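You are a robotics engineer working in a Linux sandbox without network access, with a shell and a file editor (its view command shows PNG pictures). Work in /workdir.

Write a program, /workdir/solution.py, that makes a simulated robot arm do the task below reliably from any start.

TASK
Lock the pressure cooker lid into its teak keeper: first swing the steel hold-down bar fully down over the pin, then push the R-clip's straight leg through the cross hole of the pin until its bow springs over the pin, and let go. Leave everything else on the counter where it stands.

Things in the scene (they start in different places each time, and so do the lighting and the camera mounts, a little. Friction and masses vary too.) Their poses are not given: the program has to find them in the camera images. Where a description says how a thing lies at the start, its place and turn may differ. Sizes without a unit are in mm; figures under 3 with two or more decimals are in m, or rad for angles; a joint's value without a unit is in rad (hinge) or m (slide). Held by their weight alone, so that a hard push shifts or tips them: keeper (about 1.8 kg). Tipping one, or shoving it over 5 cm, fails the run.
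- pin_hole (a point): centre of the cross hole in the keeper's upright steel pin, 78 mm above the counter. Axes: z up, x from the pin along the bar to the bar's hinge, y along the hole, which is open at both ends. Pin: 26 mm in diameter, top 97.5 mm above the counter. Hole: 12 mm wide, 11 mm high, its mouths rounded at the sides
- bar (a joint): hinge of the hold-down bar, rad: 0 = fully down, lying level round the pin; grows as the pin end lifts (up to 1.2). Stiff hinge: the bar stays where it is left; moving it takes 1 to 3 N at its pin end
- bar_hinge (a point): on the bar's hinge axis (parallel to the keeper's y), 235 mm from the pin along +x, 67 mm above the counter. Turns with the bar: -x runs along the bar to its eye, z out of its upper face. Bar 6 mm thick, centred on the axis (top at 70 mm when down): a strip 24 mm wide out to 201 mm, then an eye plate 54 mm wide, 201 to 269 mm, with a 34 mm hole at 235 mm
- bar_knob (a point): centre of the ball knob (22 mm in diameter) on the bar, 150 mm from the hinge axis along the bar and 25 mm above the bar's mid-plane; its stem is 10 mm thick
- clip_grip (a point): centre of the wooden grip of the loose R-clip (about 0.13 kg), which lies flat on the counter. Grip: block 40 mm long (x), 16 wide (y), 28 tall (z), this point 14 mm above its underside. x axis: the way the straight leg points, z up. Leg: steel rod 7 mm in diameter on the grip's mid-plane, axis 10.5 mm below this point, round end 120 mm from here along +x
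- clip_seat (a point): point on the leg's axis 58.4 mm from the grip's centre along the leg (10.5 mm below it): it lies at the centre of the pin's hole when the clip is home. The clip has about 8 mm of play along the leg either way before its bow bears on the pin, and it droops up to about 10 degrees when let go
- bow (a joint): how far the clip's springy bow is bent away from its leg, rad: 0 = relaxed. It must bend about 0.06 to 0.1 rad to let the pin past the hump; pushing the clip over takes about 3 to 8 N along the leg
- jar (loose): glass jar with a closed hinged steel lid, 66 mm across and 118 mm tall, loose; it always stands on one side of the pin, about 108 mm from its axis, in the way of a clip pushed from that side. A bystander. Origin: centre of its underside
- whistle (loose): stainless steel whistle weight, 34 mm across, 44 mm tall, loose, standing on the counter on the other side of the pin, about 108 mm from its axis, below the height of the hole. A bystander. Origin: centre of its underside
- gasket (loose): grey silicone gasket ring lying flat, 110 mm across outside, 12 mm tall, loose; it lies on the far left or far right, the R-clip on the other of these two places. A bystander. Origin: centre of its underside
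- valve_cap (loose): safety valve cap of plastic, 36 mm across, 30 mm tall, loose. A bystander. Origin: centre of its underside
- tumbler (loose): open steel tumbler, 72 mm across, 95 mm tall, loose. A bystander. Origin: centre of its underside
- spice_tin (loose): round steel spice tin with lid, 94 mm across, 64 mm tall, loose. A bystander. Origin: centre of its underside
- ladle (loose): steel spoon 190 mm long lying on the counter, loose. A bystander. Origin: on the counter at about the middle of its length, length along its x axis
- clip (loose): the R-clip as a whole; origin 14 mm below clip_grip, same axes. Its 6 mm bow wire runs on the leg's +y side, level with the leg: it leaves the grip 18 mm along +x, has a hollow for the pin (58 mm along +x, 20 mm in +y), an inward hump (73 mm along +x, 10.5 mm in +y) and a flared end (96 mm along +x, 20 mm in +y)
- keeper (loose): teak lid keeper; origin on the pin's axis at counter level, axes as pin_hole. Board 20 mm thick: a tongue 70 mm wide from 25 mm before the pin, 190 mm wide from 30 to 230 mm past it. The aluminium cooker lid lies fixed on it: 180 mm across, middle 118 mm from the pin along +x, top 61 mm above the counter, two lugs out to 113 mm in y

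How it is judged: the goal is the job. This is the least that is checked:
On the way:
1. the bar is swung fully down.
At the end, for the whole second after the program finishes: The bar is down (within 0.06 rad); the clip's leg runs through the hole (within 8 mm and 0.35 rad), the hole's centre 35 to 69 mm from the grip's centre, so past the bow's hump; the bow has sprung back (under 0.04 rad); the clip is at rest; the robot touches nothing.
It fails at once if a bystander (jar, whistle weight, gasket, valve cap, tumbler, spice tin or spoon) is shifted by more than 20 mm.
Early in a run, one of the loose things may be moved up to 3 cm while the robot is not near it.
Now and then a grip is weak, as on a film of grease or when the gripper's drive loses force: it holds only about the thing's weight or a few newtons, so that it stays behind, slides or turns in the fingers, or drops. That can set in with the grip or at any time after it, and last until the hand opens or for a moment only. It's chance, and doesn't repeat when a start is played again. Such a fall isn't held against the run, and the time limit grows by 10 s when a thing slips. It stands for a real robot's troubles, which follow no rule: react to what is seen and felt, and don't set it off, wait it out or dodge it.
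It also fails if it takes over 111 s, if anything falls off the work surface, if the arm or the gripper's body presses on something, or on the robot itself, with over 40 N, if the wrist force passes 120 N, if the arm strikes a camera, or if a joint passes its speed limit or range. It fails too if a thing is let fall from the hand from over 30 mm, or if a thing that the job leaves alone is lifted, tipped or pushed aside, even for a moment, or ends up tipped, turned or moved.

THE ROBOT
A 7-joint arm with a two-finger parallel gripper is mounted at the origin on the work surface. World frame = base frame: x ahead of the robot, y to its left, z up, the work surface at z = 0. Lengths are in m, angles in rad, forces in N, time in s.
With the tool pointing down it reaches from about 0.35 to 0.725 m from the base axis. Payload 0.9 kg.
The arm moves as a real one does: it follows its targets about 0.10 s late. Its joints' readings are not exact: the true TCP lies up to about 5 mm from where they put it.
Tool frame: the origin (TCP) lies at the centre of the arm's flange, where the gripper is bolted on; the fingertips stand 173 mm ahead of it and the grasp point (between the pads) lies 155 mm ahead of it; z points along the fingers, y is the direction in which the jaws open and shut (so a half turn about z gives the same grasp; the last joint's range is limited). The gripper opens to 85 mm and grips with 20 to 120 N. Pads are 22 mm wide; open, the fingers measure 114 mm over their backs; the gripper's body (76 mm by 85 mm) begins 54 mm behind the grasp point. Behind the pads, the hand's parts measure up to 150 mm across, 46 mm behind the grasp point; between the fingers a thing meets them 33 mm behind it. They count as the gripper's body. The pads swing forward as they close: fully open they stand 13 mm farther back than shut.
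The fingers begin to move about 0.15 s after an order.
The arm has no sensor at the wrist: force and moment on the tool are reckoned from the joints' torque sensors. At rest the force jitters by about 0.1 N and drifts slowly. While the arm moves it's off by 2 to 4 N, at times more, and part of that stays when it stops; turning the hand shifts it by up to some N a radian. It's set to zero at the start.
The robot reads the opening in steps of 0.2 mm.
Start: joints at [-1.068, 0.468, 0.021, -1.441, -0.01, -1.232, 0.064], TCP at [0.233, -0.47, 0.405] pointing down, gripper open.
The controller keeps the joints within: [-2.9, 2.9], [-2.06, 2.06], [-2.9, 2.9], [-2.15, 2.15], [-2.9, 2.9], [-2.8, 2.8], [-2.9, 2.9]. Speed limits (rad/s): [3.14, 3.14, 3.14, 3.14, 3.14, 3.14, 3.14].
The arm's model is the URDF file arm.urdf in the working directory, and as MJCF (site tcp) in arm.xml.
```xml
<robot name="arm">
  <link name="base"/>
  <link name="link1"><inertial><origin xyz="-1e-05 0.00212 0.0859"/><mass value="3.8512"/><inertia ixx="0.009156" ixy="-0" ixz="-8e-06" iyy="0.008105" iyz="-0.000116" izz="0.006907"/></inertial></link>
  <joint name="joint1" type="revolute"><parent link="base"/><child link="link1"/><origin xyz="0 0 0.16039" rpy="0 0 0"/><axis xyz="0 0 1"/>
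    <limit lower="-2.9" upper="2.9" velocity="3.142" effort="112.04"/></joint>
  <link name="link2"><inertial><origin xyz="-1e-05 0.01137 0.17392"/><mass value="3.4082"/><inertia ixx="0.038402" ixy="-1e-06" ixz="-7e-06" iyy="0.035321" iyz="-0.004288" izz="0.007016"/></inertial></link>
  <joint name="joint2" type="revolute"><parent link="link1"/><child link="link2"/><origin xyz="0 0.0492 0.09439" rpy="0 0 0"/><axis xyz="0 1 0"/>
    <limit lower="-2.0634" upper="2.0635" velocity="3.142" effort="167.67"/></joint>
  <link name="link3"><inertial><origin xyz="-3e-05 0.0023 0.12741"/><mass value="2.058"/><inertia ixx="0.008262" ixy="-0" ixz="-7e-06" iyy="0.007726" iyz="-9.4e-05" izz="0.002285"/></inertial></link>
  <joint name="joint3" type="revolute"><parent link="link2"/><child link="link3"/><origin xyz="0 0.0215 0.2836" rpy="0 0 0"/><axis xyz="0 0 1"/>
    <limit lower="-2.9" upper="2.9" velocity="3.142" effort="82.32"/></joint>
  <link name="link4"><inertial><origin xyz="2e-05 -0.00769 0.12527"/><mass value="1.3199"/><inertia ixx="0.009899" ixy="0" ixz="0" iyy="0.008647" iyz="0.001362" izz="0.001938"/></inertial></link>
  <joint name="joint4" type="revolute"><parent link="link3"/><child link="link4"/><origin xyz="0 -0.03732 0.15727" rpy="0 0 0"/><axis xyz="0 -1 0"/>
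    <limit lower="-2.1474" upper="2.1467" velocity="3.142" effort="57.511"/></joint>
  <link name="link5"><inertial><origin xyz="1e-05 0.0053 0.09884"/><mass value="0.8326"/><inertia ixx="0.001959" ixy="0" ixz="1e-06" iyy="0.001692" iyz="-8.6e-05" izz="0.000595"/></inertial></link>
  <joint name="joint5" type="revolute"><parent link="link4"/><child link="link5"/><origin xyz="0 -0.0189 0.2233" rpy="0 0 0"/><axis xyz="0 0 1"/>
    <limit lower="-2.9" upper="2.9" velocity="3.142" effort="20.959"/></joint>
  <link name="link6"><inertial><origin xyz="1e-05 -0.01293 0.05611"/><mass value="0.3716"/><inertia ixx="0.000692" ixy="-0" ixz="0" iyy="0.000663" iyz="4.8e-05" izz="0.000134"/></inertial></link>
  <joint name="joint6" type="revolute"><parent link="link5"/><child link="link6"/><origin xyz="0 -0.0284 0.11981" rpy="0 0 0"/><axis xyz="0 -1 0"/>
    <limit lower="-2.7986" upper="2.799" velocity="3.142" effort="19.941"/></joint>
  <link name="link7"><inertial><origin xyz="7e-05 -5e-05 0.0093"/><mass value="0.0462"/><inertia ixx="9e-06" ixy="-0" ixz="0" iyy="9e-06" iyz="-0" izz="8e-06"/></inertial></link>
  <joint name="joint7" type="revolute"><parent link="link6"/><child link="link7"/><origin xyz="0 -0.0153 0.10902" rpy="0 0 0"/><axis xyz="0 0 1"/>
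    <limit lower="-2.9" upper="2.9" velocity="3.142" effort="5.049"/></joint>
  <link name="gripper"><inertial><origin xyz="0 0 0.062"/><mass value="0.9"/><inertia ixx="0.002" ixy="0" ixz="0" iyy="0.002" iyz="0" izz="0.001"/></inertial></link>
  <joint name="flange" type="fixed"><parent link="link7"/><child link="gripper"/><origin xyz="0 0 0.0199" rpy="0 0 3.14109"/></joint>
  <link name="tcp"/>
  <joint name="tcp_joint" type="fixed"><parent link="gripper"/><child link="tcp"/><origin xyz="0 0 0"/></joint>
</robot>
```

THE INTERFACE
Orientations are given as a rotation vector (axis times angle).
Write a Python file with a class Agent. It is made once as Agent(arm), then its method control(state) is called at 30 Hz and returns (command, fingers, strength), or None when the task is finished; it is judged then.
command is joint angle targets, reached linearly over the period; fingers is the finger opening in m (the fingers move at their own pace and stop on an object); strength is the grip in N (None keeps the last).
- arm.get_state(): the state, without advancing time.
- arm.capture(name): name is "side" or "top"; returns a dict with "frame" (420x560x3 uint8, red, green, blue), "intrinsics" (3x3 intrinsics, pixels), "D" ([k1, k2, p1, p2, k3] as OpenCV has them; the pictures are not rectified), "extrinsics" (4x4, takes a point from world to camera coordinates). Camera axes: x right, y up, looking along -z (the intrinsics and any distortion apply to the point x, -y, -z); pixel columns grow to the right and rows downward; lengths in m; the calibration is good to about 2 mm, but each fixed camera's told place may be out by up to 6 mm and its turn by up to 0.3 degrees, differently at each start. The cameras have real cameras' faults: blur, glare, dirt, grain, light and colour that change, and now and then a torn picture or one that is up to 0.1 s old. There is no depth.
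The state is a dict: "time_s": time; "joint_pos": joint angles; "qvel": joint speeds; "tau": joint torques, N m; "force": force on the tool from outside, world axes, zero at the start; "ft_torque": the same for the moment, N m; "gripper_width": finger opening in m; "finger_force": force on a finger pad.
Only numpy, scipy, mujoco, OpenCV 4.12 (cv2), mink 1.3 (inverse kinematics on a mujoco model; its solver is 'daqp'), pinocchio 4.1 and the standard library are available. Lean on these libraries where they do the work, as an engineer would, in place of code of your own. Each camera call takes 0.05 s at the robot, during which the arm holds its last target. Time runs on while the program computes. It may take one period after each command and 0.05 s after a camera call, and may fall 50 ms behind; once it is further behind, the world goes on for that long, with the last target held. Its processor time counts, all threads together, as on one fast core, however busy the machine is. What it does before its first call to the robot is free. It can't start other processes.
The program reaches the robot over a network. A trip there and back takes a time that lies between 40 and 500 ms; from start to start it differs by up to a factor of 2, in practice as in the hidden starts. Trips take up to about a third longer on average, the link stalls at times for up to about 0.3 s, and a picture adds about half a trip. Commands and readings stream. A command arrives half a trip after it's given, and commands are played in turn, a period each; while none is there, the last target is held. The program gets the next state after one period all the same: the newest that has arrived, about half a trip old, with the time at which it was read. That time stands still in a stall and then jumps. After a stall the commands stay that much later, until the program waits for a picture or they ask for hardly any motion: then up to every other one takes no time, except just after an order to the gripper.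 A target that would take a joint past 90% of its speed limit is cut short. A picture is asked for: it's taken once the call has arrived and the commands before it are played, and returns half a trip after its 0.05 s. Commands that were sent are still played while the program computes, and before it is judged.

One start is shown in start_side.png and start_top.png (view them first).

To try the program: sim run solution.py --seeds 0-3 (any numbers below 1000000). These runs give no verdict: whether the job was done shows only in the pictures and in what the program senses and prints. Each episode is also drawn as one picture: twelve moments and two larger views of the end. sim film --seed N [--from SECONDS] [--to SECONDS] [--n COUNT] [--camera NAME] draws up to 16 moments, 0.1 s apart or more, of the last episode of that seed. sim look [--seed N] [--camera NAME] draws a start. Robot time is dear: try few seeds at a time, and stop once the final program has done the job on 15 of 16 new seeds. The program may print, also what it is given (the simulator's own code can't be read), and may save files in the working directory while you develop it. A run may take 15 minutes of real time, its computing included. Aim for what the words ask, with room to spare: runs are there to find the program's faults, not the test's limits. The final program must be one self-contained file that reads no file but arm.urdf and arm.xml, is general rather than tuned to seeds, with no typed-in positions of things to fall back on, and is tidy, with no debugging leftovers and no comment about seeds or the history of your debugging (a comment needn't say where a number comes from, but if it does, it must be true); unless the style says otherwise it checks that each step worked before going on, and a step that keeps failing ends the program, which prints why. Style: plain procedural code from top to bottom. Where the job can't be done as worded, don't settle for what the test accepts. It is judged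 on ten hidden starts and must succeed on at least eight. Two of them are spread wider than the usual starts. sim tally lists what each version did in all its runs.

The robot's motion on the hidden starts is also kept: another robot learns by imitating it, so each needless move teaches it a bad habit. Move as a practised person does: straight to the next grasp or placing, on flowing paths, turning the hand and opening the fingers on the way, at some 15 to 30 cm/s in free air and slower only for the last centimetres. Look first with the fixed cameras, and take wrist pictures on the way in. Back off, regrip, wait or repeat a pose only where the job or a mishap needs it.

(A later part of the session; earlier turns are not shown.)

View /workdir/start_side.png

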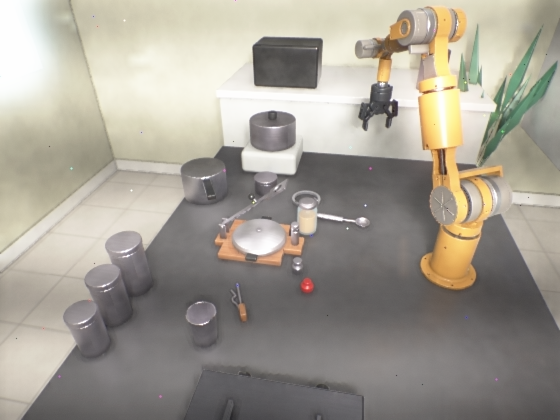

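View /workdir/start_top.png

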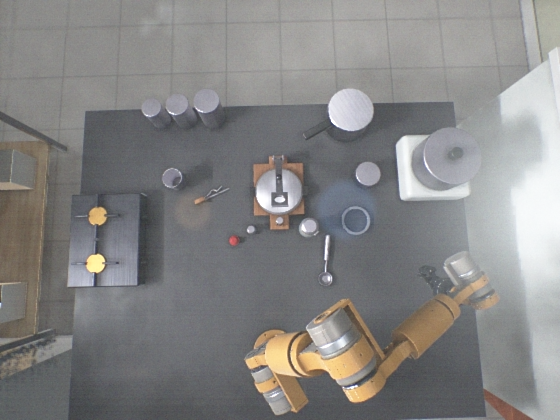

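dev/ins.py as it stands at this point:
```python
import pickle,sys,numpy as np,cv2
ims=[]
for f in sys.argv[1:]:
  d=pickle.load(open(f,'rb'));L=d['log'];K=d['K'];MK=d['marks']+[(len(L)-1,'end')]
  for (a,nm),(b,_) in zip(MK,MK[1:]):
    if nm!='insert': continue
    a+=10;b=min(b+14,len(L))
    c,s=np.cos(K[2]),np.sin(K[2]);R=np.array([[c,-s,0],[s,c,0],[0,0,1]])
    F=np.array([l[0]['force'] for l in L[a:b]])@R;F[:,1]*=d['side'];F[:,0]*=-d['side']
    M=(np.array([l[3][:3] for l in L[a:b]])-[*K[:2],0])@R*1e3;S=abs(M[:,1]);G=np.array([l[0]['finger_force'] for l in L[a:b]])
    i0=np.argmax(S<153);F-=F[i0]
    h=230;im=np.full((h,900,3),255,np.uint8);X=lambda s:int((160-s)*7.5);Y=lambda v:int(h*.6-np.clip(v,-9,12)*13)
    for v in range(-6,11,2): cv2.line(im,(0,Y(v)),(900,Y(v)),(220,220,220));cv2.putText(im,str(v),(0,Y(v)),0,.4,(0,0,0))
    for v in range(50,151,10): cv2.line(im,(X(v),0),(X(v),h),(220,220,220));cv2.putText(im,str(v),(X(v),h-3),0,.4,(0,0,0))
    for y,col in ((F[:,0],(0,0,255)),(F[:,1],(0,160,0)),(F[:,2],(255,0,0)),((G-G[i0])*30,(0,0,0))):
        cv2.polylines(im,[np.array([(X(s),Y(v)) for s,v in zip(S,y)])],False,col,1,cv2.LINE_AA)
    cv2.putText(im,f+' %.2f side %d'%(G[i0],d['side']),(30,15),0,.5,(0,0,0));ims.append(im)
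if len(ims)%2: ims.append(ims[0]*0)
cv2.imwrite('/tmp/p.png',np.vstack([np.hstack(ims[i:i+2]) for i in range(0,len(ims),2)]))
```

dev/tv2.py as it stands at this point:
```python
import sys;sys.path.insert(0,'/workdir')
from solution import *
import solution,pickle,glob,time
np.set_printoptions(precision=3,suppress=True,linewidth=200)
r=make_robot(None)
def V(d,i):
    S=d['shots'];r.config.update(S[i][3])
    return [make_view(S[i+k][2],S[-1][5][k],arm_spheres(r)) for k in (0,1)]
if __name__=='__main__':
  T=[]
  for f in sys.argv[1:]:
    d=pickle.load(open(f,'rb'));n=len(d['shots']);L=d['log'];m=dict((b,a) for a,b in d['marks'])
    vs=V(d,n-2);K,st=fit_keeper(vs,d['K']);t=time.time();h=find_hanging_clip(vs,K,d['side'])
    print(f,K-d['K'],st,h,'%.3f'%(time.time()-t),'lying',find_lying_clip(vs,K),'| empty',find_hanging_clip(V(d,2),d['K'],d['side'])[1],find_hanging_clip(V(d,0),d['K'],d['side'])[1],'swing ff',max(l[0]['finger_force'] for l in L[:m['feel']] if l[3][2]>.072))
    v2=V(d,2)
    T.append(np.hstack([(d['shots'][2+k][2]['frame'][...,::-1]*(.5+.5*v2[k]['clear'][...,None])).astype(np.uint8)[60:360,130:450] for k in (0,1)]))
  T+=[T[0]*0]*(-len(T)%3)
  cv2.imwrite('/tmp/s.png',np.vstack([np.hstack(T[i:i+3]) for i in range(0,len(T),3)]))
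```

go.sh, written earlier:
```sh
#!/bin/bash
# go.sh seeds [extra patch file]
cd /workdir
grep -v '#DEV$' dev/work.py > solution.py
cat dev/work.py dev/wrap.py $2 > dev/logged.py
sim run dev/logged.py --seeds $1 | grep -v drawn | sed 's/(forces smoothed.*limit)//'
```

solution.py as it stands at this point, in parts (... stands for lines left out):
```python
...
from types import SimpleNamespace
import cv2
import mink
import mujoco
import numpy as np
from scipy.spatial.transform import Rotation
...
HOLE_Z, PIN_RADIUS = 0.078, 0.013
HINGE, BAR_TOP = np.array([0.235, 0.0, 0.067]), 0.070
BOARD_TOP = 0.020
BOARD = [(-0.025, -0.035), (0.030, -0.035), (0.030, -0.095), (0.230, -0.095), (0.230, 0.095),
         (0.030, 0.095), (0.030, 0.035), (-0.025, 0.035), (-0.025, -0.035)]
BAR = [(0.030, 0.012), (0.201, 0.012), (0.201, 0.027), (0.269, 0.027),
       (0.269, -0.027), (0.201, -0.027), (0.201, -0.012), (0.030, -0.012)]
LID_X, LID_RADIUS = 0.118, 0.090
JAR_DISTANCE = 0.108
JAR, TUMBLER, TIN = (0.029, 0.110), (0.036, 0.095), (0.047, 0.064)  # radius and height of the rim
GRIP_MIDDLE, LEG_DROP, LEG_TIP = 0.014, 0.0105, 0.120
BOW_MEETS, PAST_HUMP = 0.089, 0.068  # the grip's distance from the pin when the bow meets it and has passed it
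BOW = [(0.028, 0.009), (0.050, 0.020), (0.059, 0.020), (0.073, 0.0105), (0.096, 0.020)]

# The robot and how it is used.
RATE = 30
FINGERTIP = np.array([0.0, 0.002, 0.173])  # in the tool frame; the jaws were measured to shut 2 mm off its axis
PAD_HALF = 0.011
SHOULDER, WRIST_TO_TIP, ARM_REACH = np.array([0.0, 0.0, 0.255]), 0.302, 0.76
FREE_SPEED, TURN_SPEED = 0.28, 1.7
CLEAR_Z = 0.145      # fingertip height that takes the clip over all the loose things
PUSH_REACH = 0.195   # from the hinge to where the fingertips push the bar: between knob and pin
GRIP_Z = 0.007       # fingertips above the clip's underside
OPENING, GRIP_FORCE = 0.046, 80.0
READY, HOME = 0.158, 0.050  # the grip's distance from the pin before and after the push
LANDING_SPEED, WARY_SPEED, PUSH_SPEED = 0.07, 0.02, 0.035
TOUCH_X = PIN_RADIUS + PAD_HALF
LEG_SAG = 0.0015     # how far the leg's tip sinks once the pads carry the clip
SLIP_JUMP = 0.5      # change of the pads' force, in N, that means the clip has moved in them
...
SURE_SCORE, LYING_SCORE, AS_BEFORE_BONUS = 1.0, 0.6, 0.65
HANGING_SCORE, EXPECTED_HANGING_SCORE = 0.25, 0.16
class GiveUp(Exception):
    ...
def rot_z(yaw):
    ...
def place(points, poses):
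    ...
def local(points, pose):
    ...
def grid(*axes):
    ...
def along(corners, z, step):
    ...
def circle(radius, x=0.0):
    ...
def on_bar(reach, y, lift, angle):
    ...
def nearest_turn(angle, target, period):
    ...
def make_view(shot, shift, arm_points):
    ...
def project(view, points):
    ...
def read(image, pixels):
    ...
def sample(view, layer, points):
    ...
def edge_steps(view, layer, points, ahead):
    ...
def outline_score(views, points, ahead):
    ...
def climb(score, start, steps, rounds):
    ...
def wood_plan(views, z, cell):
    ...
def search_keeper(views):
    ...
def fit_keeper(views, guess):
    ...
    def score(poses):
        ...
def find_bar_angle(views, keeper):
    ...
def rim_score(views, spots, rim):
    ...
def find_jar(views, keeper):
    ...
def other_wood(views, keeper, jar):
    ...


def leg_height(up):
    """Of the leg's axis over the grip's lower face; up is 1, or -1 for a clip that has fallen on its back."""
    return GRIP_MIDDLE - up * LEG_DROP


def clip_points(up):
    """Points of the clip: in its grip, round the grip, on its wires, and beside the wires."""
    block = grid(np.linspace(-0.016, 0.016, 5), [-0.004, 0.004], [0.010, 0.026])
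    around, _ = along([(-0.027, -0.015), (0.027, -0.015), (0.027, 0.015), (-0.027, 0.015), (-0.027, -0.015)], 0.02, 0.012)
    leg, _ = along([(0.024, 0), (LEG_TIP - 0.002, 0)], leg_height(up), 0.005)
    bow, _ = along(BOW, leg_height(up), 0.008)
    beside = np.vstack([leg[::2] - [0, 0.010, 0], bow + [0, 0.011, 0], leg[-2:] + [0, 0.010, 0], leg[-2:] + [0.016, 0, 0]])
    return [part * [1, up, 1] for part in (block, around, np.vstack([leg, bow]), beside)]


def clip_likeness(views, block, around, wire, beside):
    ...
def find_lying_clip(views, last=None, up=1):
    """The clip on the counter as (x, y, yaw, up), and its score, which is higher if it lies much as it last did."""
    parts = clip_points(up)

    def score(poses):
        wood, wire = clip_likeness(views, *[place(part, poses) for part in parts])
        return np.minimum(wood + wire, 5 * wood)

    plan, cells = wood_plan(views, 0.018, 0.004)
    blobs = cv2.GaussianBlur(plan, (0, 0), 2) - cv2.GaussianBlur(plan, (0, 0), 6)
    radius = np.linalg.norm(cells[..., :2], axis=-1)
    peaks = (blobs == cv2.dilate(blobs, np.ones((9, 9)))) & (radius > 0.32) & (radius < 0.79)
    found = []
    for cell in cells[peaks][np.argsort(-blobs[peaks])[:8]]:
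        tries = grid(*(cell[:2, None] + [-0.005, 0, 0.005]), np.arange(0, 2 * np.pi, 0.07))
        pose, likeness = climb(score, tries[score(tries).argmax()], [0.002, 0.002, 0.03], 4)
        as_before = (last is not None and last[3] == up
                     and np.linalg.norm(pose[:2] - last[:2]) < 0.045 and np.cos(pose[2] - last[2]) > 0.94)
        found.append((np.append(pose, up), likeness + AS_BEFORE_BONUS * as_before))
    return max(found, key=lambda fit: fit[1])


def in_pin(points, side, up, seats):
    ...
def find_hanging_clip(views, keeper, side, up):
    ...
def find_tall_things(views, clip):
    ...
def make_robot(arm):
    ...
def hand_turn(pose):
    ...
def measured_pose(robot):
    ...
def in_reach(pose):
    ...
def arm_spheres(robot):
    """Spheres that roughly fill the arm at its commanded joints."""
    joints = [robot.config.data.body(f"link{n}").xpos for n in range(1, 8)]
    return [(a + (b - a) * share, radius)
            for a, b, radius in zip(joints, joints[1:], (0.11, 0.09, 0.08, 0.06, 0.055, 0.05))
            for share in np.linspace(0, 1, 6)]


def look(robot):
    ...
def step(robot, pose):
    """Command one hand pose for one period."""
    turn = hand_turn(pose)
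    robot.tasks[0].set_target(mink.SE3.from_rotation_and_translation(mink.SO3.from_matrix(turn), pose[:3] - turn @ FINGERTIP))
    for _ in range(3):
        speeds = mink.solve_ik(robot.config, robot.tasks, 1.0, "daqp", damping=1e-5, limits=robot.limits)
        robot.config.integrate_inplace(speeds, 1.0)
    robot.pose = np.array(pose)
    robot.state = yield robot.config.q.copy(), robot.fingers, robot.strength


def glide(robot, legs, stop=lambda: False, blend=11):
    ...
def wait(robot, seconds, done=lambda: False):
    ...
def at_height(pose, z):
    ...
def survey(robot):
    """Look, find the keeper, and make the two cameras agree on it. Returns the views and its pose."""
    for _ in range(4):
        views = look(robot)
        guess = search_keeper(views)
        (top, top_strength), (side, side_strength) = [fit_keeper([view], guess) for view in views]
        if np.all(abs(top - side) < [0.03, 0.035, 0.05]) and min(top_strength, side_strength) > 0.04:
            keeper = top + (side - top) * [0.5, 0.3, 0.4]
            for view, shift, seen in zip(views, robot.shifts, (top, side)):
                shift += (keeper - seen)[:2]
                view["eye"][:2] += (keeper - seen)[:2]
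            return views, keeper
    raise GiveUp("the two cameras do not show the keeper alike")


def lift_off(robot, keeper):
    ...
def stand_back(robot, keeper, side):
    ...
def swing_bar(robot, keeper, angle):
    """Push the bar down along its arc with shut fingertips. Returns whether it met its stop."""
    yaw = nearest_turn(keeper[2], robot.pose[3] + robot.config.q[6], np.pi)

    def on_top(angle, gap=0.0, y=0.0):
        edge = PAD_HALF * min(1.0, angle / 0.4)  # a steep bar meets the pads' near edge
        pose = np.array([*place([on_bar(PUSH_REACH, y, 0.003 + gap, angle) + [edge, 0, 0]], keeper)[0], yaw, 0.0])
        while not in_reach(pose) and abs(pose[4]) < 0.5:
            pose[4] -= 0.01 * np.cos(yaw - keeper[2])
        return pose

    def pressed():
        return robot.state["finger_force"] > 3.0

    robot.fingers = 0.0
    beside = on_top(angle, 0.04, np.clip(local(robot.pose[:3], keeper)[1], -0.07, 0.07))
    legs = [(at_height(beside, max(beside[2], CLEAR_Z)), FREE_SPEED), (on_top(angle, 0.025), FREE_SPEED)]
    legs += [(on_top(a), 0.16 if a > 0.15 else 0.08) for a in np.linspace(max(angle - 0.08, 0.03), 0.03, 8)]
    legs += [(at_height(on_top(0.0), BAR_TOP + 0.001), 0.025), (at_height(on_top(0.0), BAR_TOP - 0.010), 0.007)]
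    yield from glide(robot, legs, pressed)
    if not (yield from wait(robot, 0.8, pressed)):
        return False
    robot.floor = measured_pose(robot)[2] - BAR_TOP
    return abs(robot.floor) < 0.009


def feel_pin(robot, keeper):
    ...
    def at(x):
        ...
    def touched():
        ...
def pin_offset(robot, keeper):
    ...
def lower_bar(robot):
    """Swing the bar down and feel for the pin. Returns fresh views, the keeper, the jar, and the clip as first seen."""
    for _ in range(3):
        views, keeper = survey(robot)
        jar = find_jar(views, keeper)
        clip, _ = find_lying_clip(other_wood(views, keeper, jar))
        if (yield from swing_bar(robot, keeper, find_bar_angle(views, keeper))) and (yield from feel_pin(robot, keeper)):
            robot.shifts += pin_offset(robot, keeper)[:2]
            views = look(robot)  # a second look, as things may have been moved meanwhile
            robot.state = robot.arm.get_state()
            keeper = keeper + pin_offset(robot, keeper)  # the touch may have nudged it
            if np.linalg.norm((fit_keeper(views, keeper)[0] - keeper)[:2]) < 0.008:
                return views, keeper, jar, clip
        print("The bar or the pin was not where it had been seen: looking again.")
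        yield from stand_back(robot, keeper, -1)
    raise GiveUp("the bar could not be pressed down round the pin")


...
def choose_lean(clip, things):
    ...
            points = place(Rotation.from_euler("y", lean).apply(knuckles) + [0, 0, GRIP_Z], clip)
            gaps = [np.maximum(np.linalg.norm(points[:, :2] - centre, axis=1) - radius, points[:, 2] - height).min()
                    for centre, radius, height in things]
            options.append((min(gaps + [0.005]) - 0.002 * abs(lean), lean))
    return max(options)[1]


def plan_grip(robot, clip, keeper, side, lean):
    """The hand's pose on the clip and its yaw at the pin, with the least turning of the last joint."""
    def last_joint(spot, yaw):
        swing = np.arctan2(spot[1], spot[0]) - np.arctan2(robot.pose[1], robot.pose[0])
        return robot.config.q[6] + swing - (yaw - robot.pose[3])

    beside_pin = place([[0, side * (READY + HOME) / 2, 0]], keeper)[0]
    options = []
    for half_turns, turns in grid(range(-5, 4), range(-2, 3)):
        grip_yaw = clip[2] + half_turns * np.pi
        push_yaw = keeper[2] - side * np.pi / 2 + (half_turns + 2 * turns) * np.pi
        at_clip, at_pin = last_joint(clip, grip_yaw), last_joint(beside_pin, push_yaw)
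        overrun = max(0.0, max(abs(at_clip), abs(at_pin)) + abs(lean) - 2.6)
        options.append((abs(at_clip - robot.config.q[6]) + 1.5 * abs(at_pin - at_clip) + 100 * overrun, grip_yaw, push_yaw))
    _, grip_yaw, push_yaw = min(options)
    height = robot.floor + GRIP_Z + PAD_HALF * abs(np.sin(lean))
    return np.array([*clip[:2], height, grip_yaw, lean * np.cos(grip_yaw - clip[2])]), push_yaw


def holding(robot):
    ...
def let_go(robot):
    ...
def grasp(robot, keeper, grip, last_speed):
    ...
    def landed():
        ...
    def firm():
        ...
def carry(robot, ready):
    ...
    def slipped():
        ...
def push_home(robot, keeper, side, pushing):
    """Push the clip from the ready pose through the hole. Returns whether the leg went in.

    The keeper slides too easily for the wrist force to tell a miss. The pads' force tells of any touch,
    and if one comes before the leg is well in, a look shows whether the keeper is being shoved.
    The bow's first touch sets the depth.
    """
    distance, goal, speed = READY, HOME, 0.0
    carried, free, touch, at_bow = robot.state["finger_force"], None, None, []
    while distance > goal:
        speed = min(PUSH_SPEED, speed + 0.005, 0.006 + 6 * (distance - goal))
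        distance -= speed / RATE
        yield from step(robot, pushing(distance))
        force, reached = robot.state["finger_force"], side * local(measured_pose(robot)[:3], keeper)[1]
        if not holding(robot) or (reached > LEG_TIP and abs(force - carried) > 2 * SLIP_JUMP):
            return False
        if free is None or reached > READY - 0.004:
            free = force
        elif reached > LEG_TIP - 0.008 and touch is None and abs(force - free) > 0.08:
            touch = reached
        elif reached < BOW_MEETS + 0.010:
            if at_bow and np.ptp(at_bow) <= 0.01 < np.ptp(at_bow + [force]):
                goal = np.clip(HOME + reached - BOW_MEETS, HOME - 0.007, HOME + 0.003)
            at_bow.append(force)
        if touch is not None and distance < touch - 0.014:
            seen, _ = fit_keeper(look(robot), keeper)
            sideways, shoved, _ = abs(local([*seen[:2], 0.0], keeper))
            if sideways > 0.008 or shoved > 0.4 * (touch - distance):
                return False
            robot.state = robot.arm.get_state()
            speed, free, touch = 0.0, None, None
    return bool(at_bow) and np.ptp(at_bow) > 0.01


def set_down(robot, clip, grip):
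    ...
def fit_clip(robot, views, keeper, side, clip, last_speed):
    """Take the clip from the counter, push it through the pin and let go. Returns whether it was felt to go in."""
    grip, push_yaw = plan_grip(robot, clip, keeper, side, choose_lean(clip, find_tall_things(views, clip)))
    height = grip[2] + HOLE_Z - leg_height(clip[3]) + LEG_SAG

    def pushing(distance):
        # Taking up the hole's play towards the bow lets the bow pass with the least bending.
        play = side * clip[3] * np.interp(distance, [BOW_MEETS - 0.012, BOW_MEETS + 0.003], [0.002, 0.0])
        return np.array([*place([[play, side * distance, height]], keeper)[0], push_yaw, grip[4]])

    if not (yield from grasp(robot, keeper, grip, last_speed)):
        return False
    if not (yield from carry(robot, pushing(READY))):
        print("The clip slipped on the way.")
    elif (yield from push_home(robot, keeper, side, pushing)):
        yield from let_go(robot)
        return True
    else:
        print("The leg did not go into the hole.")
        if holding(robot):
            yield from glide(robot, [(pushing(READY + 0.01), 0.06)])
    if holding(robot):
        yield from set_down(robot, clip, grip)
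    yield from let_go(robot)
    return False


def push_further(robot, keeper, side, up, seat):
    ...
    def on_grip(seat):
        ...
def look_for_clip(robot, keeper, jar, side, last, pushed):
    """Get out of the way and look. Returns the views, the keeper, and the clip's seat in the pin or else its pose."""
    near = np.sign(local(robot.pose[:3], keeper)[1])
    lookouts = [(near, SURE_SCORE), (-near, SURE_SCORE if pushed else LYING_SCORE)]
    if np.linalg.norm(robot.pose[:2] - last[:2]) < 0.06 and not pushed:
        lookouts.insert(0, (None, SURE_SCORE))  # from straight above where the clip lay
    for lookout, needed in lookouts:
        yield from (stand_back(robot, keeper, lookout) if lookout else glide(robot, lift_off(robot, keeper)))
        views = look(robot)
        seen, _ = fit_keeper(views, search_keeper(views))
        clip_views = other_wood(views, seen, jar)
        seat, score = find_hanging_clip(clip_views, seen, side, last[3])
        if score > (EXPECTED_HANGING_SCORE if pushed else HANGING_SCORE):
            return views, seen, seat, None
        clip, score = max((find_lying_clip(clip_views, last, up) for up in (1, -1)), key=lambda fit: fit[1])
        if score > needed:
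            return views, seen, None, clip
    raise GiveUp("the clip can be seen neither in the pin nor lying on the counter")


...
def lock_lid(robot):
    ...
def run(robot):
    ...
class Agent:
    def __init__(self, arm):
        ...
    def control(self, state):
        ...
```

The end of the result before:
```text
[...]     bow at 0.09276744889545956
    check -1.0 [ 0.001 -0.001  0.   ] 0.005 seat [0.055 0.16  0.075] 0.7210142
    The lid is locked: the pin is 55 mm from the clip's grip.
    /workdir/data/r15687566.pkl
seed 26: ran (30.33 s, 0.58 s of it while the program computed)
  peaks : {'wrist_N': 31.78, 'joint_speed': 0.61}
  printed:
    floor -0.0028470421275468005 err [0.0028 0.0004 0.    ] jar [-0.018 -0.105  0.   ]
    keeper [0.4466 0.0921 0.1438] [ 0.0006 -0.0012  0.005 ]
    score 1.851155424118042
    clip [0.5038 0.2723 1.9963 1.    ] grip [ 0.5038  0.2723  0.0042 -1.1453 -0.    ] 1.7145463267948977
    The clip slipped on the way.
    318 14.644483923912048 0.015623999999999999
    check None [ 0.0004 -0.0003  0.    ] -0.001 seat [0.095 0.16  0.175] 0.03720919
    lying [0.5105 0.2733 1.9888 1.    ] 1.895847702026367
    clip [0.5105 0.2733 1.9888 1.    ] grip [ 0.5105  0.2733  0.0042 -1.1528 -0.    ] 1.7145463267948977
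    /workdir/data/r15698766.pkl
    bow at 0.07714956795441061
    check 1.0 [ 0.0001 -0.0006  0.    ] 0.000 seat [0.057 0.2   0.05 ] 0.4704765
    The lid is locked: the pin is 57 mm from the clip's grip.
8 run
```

```bash
cd /workdir; F="data/r15666657.pkl data/r15666539.pkl data/r15667716.pkl data/r15665702.pkl data/r15686599.pkl data/r15687696.pkl data/r15687566.pkl data/r15698766.pkl"; python dev/ins.py $F
cat > dev/spd.py <<'E'
import sys;sys.path.insert(0,'/workdir/dev')
from tv2 import *
for f in sys.argv[1:]:
    d=pickle.load(open(f,'rb'));L=d['log'];Q=np.array([l[1][0] for l in L]);v=abs(np.diff(Q,axis=0))*30;i,j=np.unravel_index(v.argmax(),v.shape)
    ph=lambda i:[n for a,n in d['marks'] if a<=i][-1]
    F=np.linalg.norm([l[0]['force'] for l in L],axis=1)
    print(f,'v %.2f j%d'%(v.max(),j+1),ph(i),Q[i],'q7 %.2f'%abs(Q[:,6]).max(),'q4 %.2f'%Q[:,3].min(),'q6 %.2f'%Q[:,5].max(),'F %.0f'%F.max(),ph(F.argmax()),[(n,round(L[min(a,len(L)-1)][0]['time_s'],1)) for a,n in d['marks']][:8])
E
python dev/spd.py $F
python - <<'E'
import sys;sys.path.insert(0,'/workdir/dev')
from tv2 import *
T=[]
for f,i in (('15667716',4),('15665702',4),('15687696',2)):
    d=pickle.load(open(f'data/r{f}.pkl','rb'));v=V(d,i)
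    T.append(np.vstack([(d['shots'][i+k][2]['frame'][...,::-1]*(.5+.5*v[k]['clear'][...,None])).astype(np.uint8) for k in (0,1)]))
cv2.imwrite('/tmp/s.png',np.hstack(T))
E
```

View /tmp/s.png

View /tmp/p.png

```text
data/r15666657.pkl v 1.22 j7 toclip [ 0.168  0.414 -0.    -1.821  0.    -0.907  0.343] q7 0.88 q4 -1.92 q6 -0.70 F 47 swing [('swing', 0.0), ('felt', 9.0), ('toclip', 9.0), ('grip', 13.7), ('carry', 14.7), ('insert', 17.9), ('open', 21.4)]
data/r15666539.pkl v 1.64 j7 carry [-0.18   0.349 -0.    -1.926  0.    -0.867  0.54 ] q7 1.91 q4 -1.93 q6 -0.66 F 37 swing [('swing', 0.0), ('felt', 7.8), ('toclip', 7.8), ('grip', 12.1), ('carry', 12.8), ('insert', 16.0), ('open', 20.3)]
data/r15667716.pkl v 1.59 j7 carry [-0.381  0.733  0.    -1.244 -0.    -1.165  0.165] q7 1.62 q4 -2.07 q6 -0.64 F 39 swing [('swing', 0.0), ('felt', 7.7), ('toclip', 7.7), ('grip', 12.1), ('carry', 13.0), ('setdown', 13.2), ('toclip', 14.9), ('grip', 18.2)]
data/r15665702.pkl v 5.11 j7 carry [ 0.474  0.457  0.002 -1.869 -0.046 -0.367  0.075] q7 2.31 q4 -1.95 q6 -0.37 F 45 swing [('swing', 0.0), ('felt', 7.9), ('toclip', 7.9), ('grip', 12.8), ('carry', 13.6), ('insert', 16.1), ('open', 19.6)]
data/r15686599.pkl v 1.12 j7 carry [-0.395  0.664 -0.    -1.375  0.    -1.102  0.75 ] q7 1.07 q4 -1.82 q6 -0.75 F 28 swing [('swing', 0.0), ('felt', 7.9), ('toclip', 7.9), ('grip', 11.9), ('carry', 12.6), ('insert', 15.7), ('open', 19.1)]
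data/r15687696.pkl v 0.93 j7 carry [ 0.487  0.802 -0.    -1.109  0.    -1.231 -0.414] q7 1.29 q4 -1.77 q6 -0.78 F 29 swing [('swing', 0.0), ('felt', 7.2), ('toclip', 7.2), ('grip', 11.6), ('carry', 12.4), ('insert', 15.8), ('open', 19.1)]
data/r15687566.pkl v 0.80 j7 carry [ 0.678  0.631 -0.    -1.437  0.    -1.073 -0.277] q7 1.30 q4 -1.87 q6 -0.74 F 34 swing [('swing', 0.0), ('felt', 5.9), ('toclip', 5.9), ('grip', 10.6), ('carry', 11.4), ('insert', 15.2), ('open', 18.4)]
data/r15698766.pkl v 2.08 j7 toclip [ 0.333  0.519 -0.    -1.642  0.    -0.981  0.47 ] q7 1.69 q4 -1.85 q6 -0.75 F 32 swing [('swing', 0.0), ('felt', 8.3), ('toclip', 8.3), ('grip', 12.3), ('carry', 13.1), ('setdown', 13.5), ('toclip', 15.3), ('grip', 18.2)]
```

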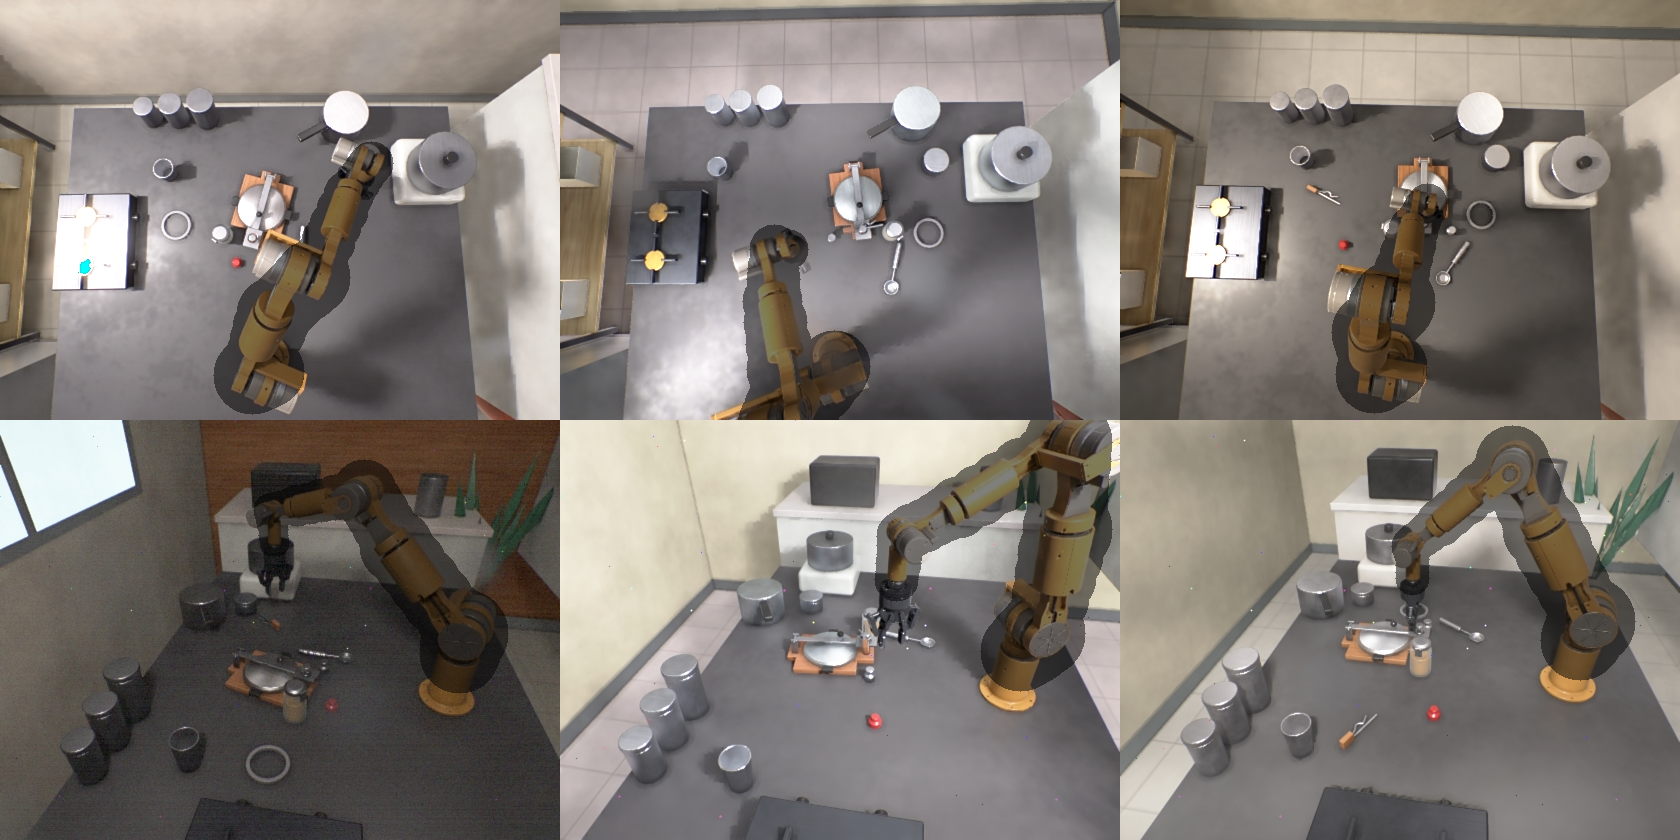

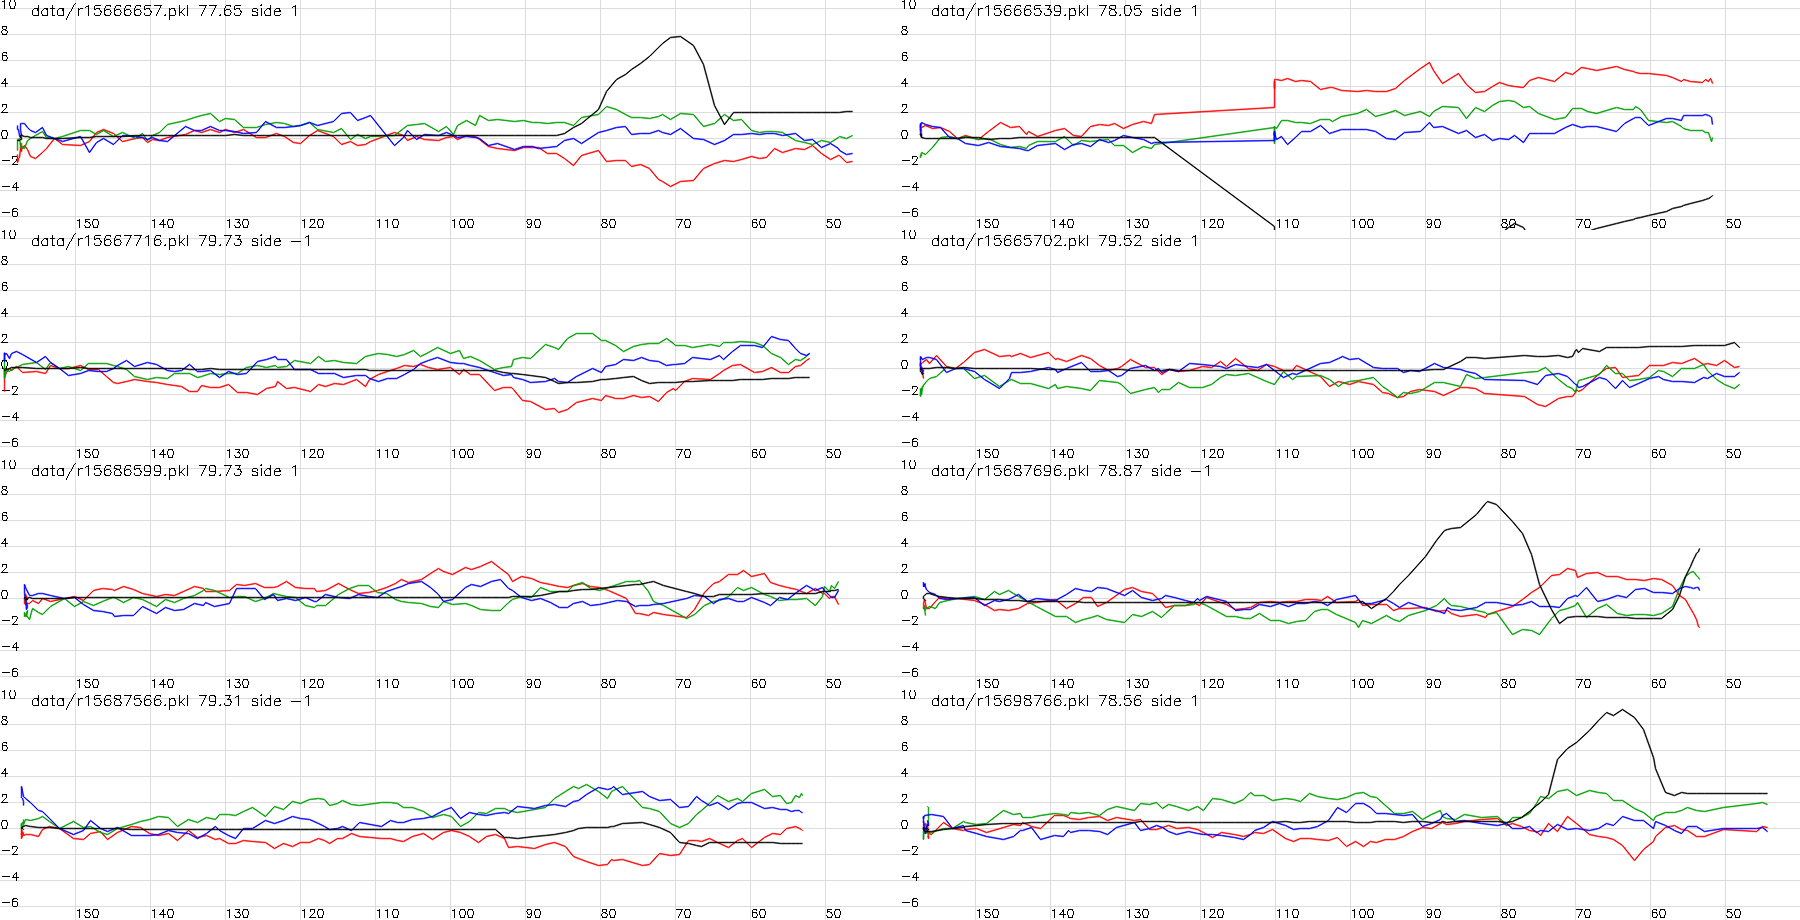

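```bash
cd /workdir; python - <<'E'
s=open('dev/work.py').read()
def rep(a,b):
    global s
    assert s.count(a)==1,(s.count(a),a)
    s=s.replace(a,b)
rep('''def clip_points(up):''','''def rest_pitch(up):
    """On its back the clip rests nose down, on its tip and the grip's front edge."""
    return np.arcsin((1 - up) * LEG_DROP / (LEG_TIP - GRIP_FRONT))


def at_rest(points, up):
    """Points of a level clip, tilted as it lies on the counter."""
    edge = [GRIP_FRONT, 0.0, 0.0]
    return Rotation.from_euler("y", rest_pitch(up)).apply(np.asarray(points) - edge) + edge


def clip_points(up):''')
rep("GRIP_MIDDLE, LEG_DROP, LEG_TIP = 0.014, 0.0105, 0.120","GRIP_MIDDLE, GRIP_FRONT, LEG_DROP, LEG_TIP = 0.014, 0.020, 0.0105, 0.120")
rep("    parts = clip_points(up)\n","    parts = [at_rest(part, up) for part in clip_points(up)]\n")
rep('''    height = robot.floor + GRIP_Z + PAD_HALF * abs(np.sin(lean))
    return np.array([*clip[:2], height, grip_yaw, lean * np.cos(grip_yaw - clip[2])]), push_yaw
''','''    point = place(at_rest([[0.0, 0.0, grip_height(lean)]], clip[3]), clip)[0] + [0, 0, robot.floor]
    return np.array([*point, grip_yaw, (lean + rest_pitch(clip[3])) * np.cos(grip_yaw - clip[2])]), push_yaw
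''')
rep('''def plan_grip(''','''def grip_height(lean):
    """Of the fingertips over the clip's lower face, such that the pads' corners clear the counter."""
    return GRIP_Z + PAD_HALF * abs(np.sin(lean))


def plan_grip(''')
rep('''    grip, push_yaw = plan_grip(robot, clip, keeper, side, choose_lean(clip, find_tall_things(views, clip)))
    height = grip[2] + HOLE_Z - leg_height(clip[3]) + LEG_SAG
''','''    lean = choose_lean(clip, find_tall_things(views, clip))
    grip, push_yaw = plan_grip(robot, clip, keeper, side, lean)
    height = robot.floor + grip_height(lean) + HOLE_Z - leg_height(clip[3]) + LEG_SAG
''')
rep("keeper)[0], push_yaw, grip[4]])","keeper)[0], push_yaw, lean * np.cos(grip[3] - clip[2])])")
rep("HOME - 0.007, HOME + 0.003)","HOME - 0.010, HOME + 0.005)")
rep('''    joints = [robot.config.data.body(f"link{n}").xpos for n in range(1, 8)]
    return [(a + (b - a) * share, radius)
            for a, b, radius in zip(joints, joints[1:], (0.11, 0.09, 0.08, 0.06, 0.055, 0.05))
            for share in np.linspace(0, 1, 6)]
''','''    links = [robot.config.data.body(f"link{n}") for n in range(1, 8)]
    rods = [(a.xpos, b.xpos, radius) for a, b, radius in zip(links, links[1:], (0.11, 0.09, 0.08, 0.06, 0.055, 0.05))]
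    for link, length, radius in ((links[3], 0.13, 0.095), (links[5], 0.08, 0.045)):  # the elbow's and the wrist's motors
        rods.append((link.xpos, link.xpos + length * link.xmat.reshape(3, 3)[:, 1], radius))
    return [(a + (b - a) * share, radius) for a, b, radius in rods for share in np.linspace(0, 1, 6)]
''')
rep('''    """Command one hand pose for one period."""
    turn = hand_turn(pose)
''','''    """Command one hand pose, in one period or in as many as the joints need."""
    turn, before = hand_turn(pose), robot.config.q.copy()
''')
rep('''    robot.state = yield robot.config.q.copy(), robot.fingers, robot.strength
''','''    periods = 1 + int(abs(robot.config.q - before).max() * RATE / JOINT_SPEED)
    for joints in np.linspace(before, robot.config.q, periods + 1)[1:]:
        robot.state = yield joints, robot.fingers, robot.strength
''')
rep("FREE_SPEED, TURN_SPEED = 0.28, 1.7","FREE_SPEED, TURN_SPEED, JOINT_SPEED = 0.28, 1.6, 2.4")
rep('''    legs += [(at_height(on_top(0.0), BAR_TOP + 0.001), 0.025), (at_height(on_top(0.0), BAR_TOP - 0.010), 0.007)]''',
'''    legs += [(at_height(on_top(0.0), BAR_TOP + z), speed) for z, speed in ((0.001, 0.025), (-0.004, 0.009), (-0.010, 0.004))]''')
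rep("< 0.008:\n                return views","< 0.012:\n                return views")
rep('''    near = np.sign(local(robot.pose[:3], keeper)[1])
''','''    near = np.sign(local(robot.pose[:3], keeper)[1])
    may_hang = np.linalg.norm(robot.pose[:2] - keeper[:2]) < READY
''')
rep("if score > (EXPECTED","if may_hang and score > (EXPECTED")
open('dev/work.py','w').write(s)
E
cat > dev/drop2.py <<'E'

_carry=carry;_n=[0]
def carry(robot,ready):
    _n[0]+=1
    if _n[0]>1: return (yield from _carry(robot,ready))
    yield from glide(robot,[(at_height(robot.pose,.145),.25)])
    robot.fingers=.0163
    yield from wait(robot,1.0)
    robot.fingers=0.0
    yield from wait(robot,1.0)
    print('DROPPED',robot.state['gripper_width'])
    return False
E
dev/go.sh 22 | cut -c1-200; dev/go.sh 14-17 dev/drop2.py | cut -c1-200
```

```text
seed 22: ran (24.74 s, 0.33 s of it while the program computed)
  peaks : {'wrist_N': 30.16, 'joint_speed': 0.7}
  printed:
    floor -0.002802199735216615 err [-0.0002 -0.     -0.    ] jar [-0.022 -0.105  0.   ]
    keeper [ 0.4368 -0.1017  0.1025] [ 0.0019  0.0003 -0.0075]
    score 2.172412896156311
    clip [0.6035 0.3528 2.7375 1.    ] grip [ 0.6035  0.3528  0.009  -0.4041 -0.45  ] 1.6732963267948977
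    bow at 0.08544373452250197
    check 1.0 [-0.0012  0.0024  0.    ] -0.015 seat [0.057 0.04  0.025] 0.24292132
    The lid is locked: the pin is 57 mm from the clip's grip.
    /workdir/data/r15781593.pkl
1 run
seed 14: ran (23.32 s, 0.51 s of it while the program computed)
  peaks : {'wrist_N': 19.81, 'joint_speed': 0.27}
  printed:
    floor -0.003051123539209416 err [-0.0005 -0.0001 -0.    ] jar [-0.01  -0.105  0.   ]
    keeper [ 0.4771 -0.1123  0.2545] [ 0.0025 -0.0017  0.0038]
    score 2.0206220388412475
    clip [0.586  0.2233 0.9875 1.    ] grip [0.586  0.2233 0.0039 0.9875 0.    ] -1.316296326794895
    DROPPED 0.0
    The clip slipped on the way.
    391 0.0 0.0
    check None [-0.0011 -0.0021  0.    ] 0.014 seat [0.071 0.12  0.2  ] 0.06014812
    lying [0.5683 0.1823 0.6963 1.    ] 1.6040411233901977
    clip [0.5683 0.1823 0.6963 1.    ] grip [0.5683 0.1823 0.0039 0.6963 0.    ] -1.316296326794895
    Giving up: the clip lies on its side, and cannot be gripped so as to go into the pin.
    /workdir/data/r15802781.pkl
seed 15: ran (30.41 s, 0.59 s of it while the program computed)
  peaks : {'wrist_N': 13.79, 'joint_speed': 0.25}
  printed:
    floor -0.003284144465463684 err [ 0.0037 -0.0012 -0.    ] jar [-0.022  0.113  0.   ]
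    keeper [ 0.5133  0.1438 -0.3212] [ 0.0007 -0.0016  0.0075]
    score 1.9389198064804076
    clip [ 0.464  -0.448   1.2825  1.    ] grip [ 0.464  -0.448   0.0037 -1.8591 -0.    ] -1.8920463267948957
    DROPPED 0.0
    The clip slipped on the way.
    415 0.0 0.0
    check None [ 0.0004 -0.0016  0.    ] 0.009 seat [ 0.079  0.2   -0.2  ] 0.023331236
    lying [ 0.4695 -0.4455  1.3075  1.    ] 1.4386131405830382
    clip [ 0.4695 -0.4455  1.3075  1.    ] grip [ 0.4695 -0.4455  0.0037 -1.8341 -0.    ] -1.8920463267948957
    /workdir/data/r15811306.pkl
    bow at 0.07570181972221716
    check -1.0 [ 0.0007 -0.0018  0.    ] 0.010 seat [ 0.057  0.12  -0.   ] 0.5059625
    The lid is locked: the pin is 57 mm from the clip's grip.
seed 16: ran (27.02 s, 0.68 s of it while the program computed)
  peaks : {'wrist_N': 18.25, 'joint_speed': 0.36}
  printed:
    floor -0.0030618516415205077 err [ 0.0013 -0.0001 -0.    ] jar [-0.014 -0.105  0.   ]
    keeper [ 0.4853 -0.0561 -0.1042] [ 0.0008 -0.     -0.0038]
    score 2.1586522102355956
    clip [ 0.6158 -0.301   2.955   1.    ] grip [ 0.6158 -0.301   0.0039 -0.1866 -0.    ] 1.4665463267948975
    DROPPED 0.0
    The clip slipped on the way.
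    375 0.0 0.0
    check None [-0.0009  0.0076  0.    ] -0.043 seat [0.115 0.2   0.05 ] 0.014184153
    lying [ 0.3348  0.6235  0.4963 -1.    ] 0.5177627801895142
    check -1.0 [-0.0011  0.0035  0.    ] -0.022 seat [0.067 0.04  0.1  ] 0.08823568
    lying [ 0.627 -0.25   3.83  -1.   ] 1.1237905025482178
    clip [ 0.627 -0.25   3.83  -1.   ] grip [ 0.6255 -0.2512  0.008   0.6884 -0.2116] 1.4665463267948975
    /workdir/data/r15803969.pkl
    Giving up: the clip lies on its side, and cannot be gripped so as to go into the pin.
seed 17: ran (23.72 s, 0.55 s of it while the program computed)
  peaks : {'wrist_N': 19.73, 'joint_speed': 0.4}
  printed:
    floor -0.0031653095371842466 err [ 0.002  -0.0002 -0.    ] jar [-0.03  -0.109  0.   ]
    keeper [ 0.506   0.0029 -0.0927] [ 0.0008 -0.0008  0.    ]
    score 1.9127733945846557
    clip [0.3835 0.3035 4.3588 1.    ] grip [ 0.3835  0.3035  0.0038  1.2172 -0.    ] 1.4780463267948976
    DROPPED 0.0
    The clip slipped on the way.
    371 0.0 0.0
    check None [0.0002 0.0007 0.    ] -0.007 seat [0.063 0.    0.15 ] 0.042616002
    lying [0.3355 0.3263 5.0063 1.    ] 1.0979242324829102
    clip [0.3355 0.3263 5.0063 1.    ] grip [ 0.3355  0.3263  0.0038  1.8647 -0.    ] 1.4780463267948976
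    Giving up: the clip lies on its side, and cannot be gripped so as to go into the pin.
    /workdir/data/r15802637.pkl
4 run
```

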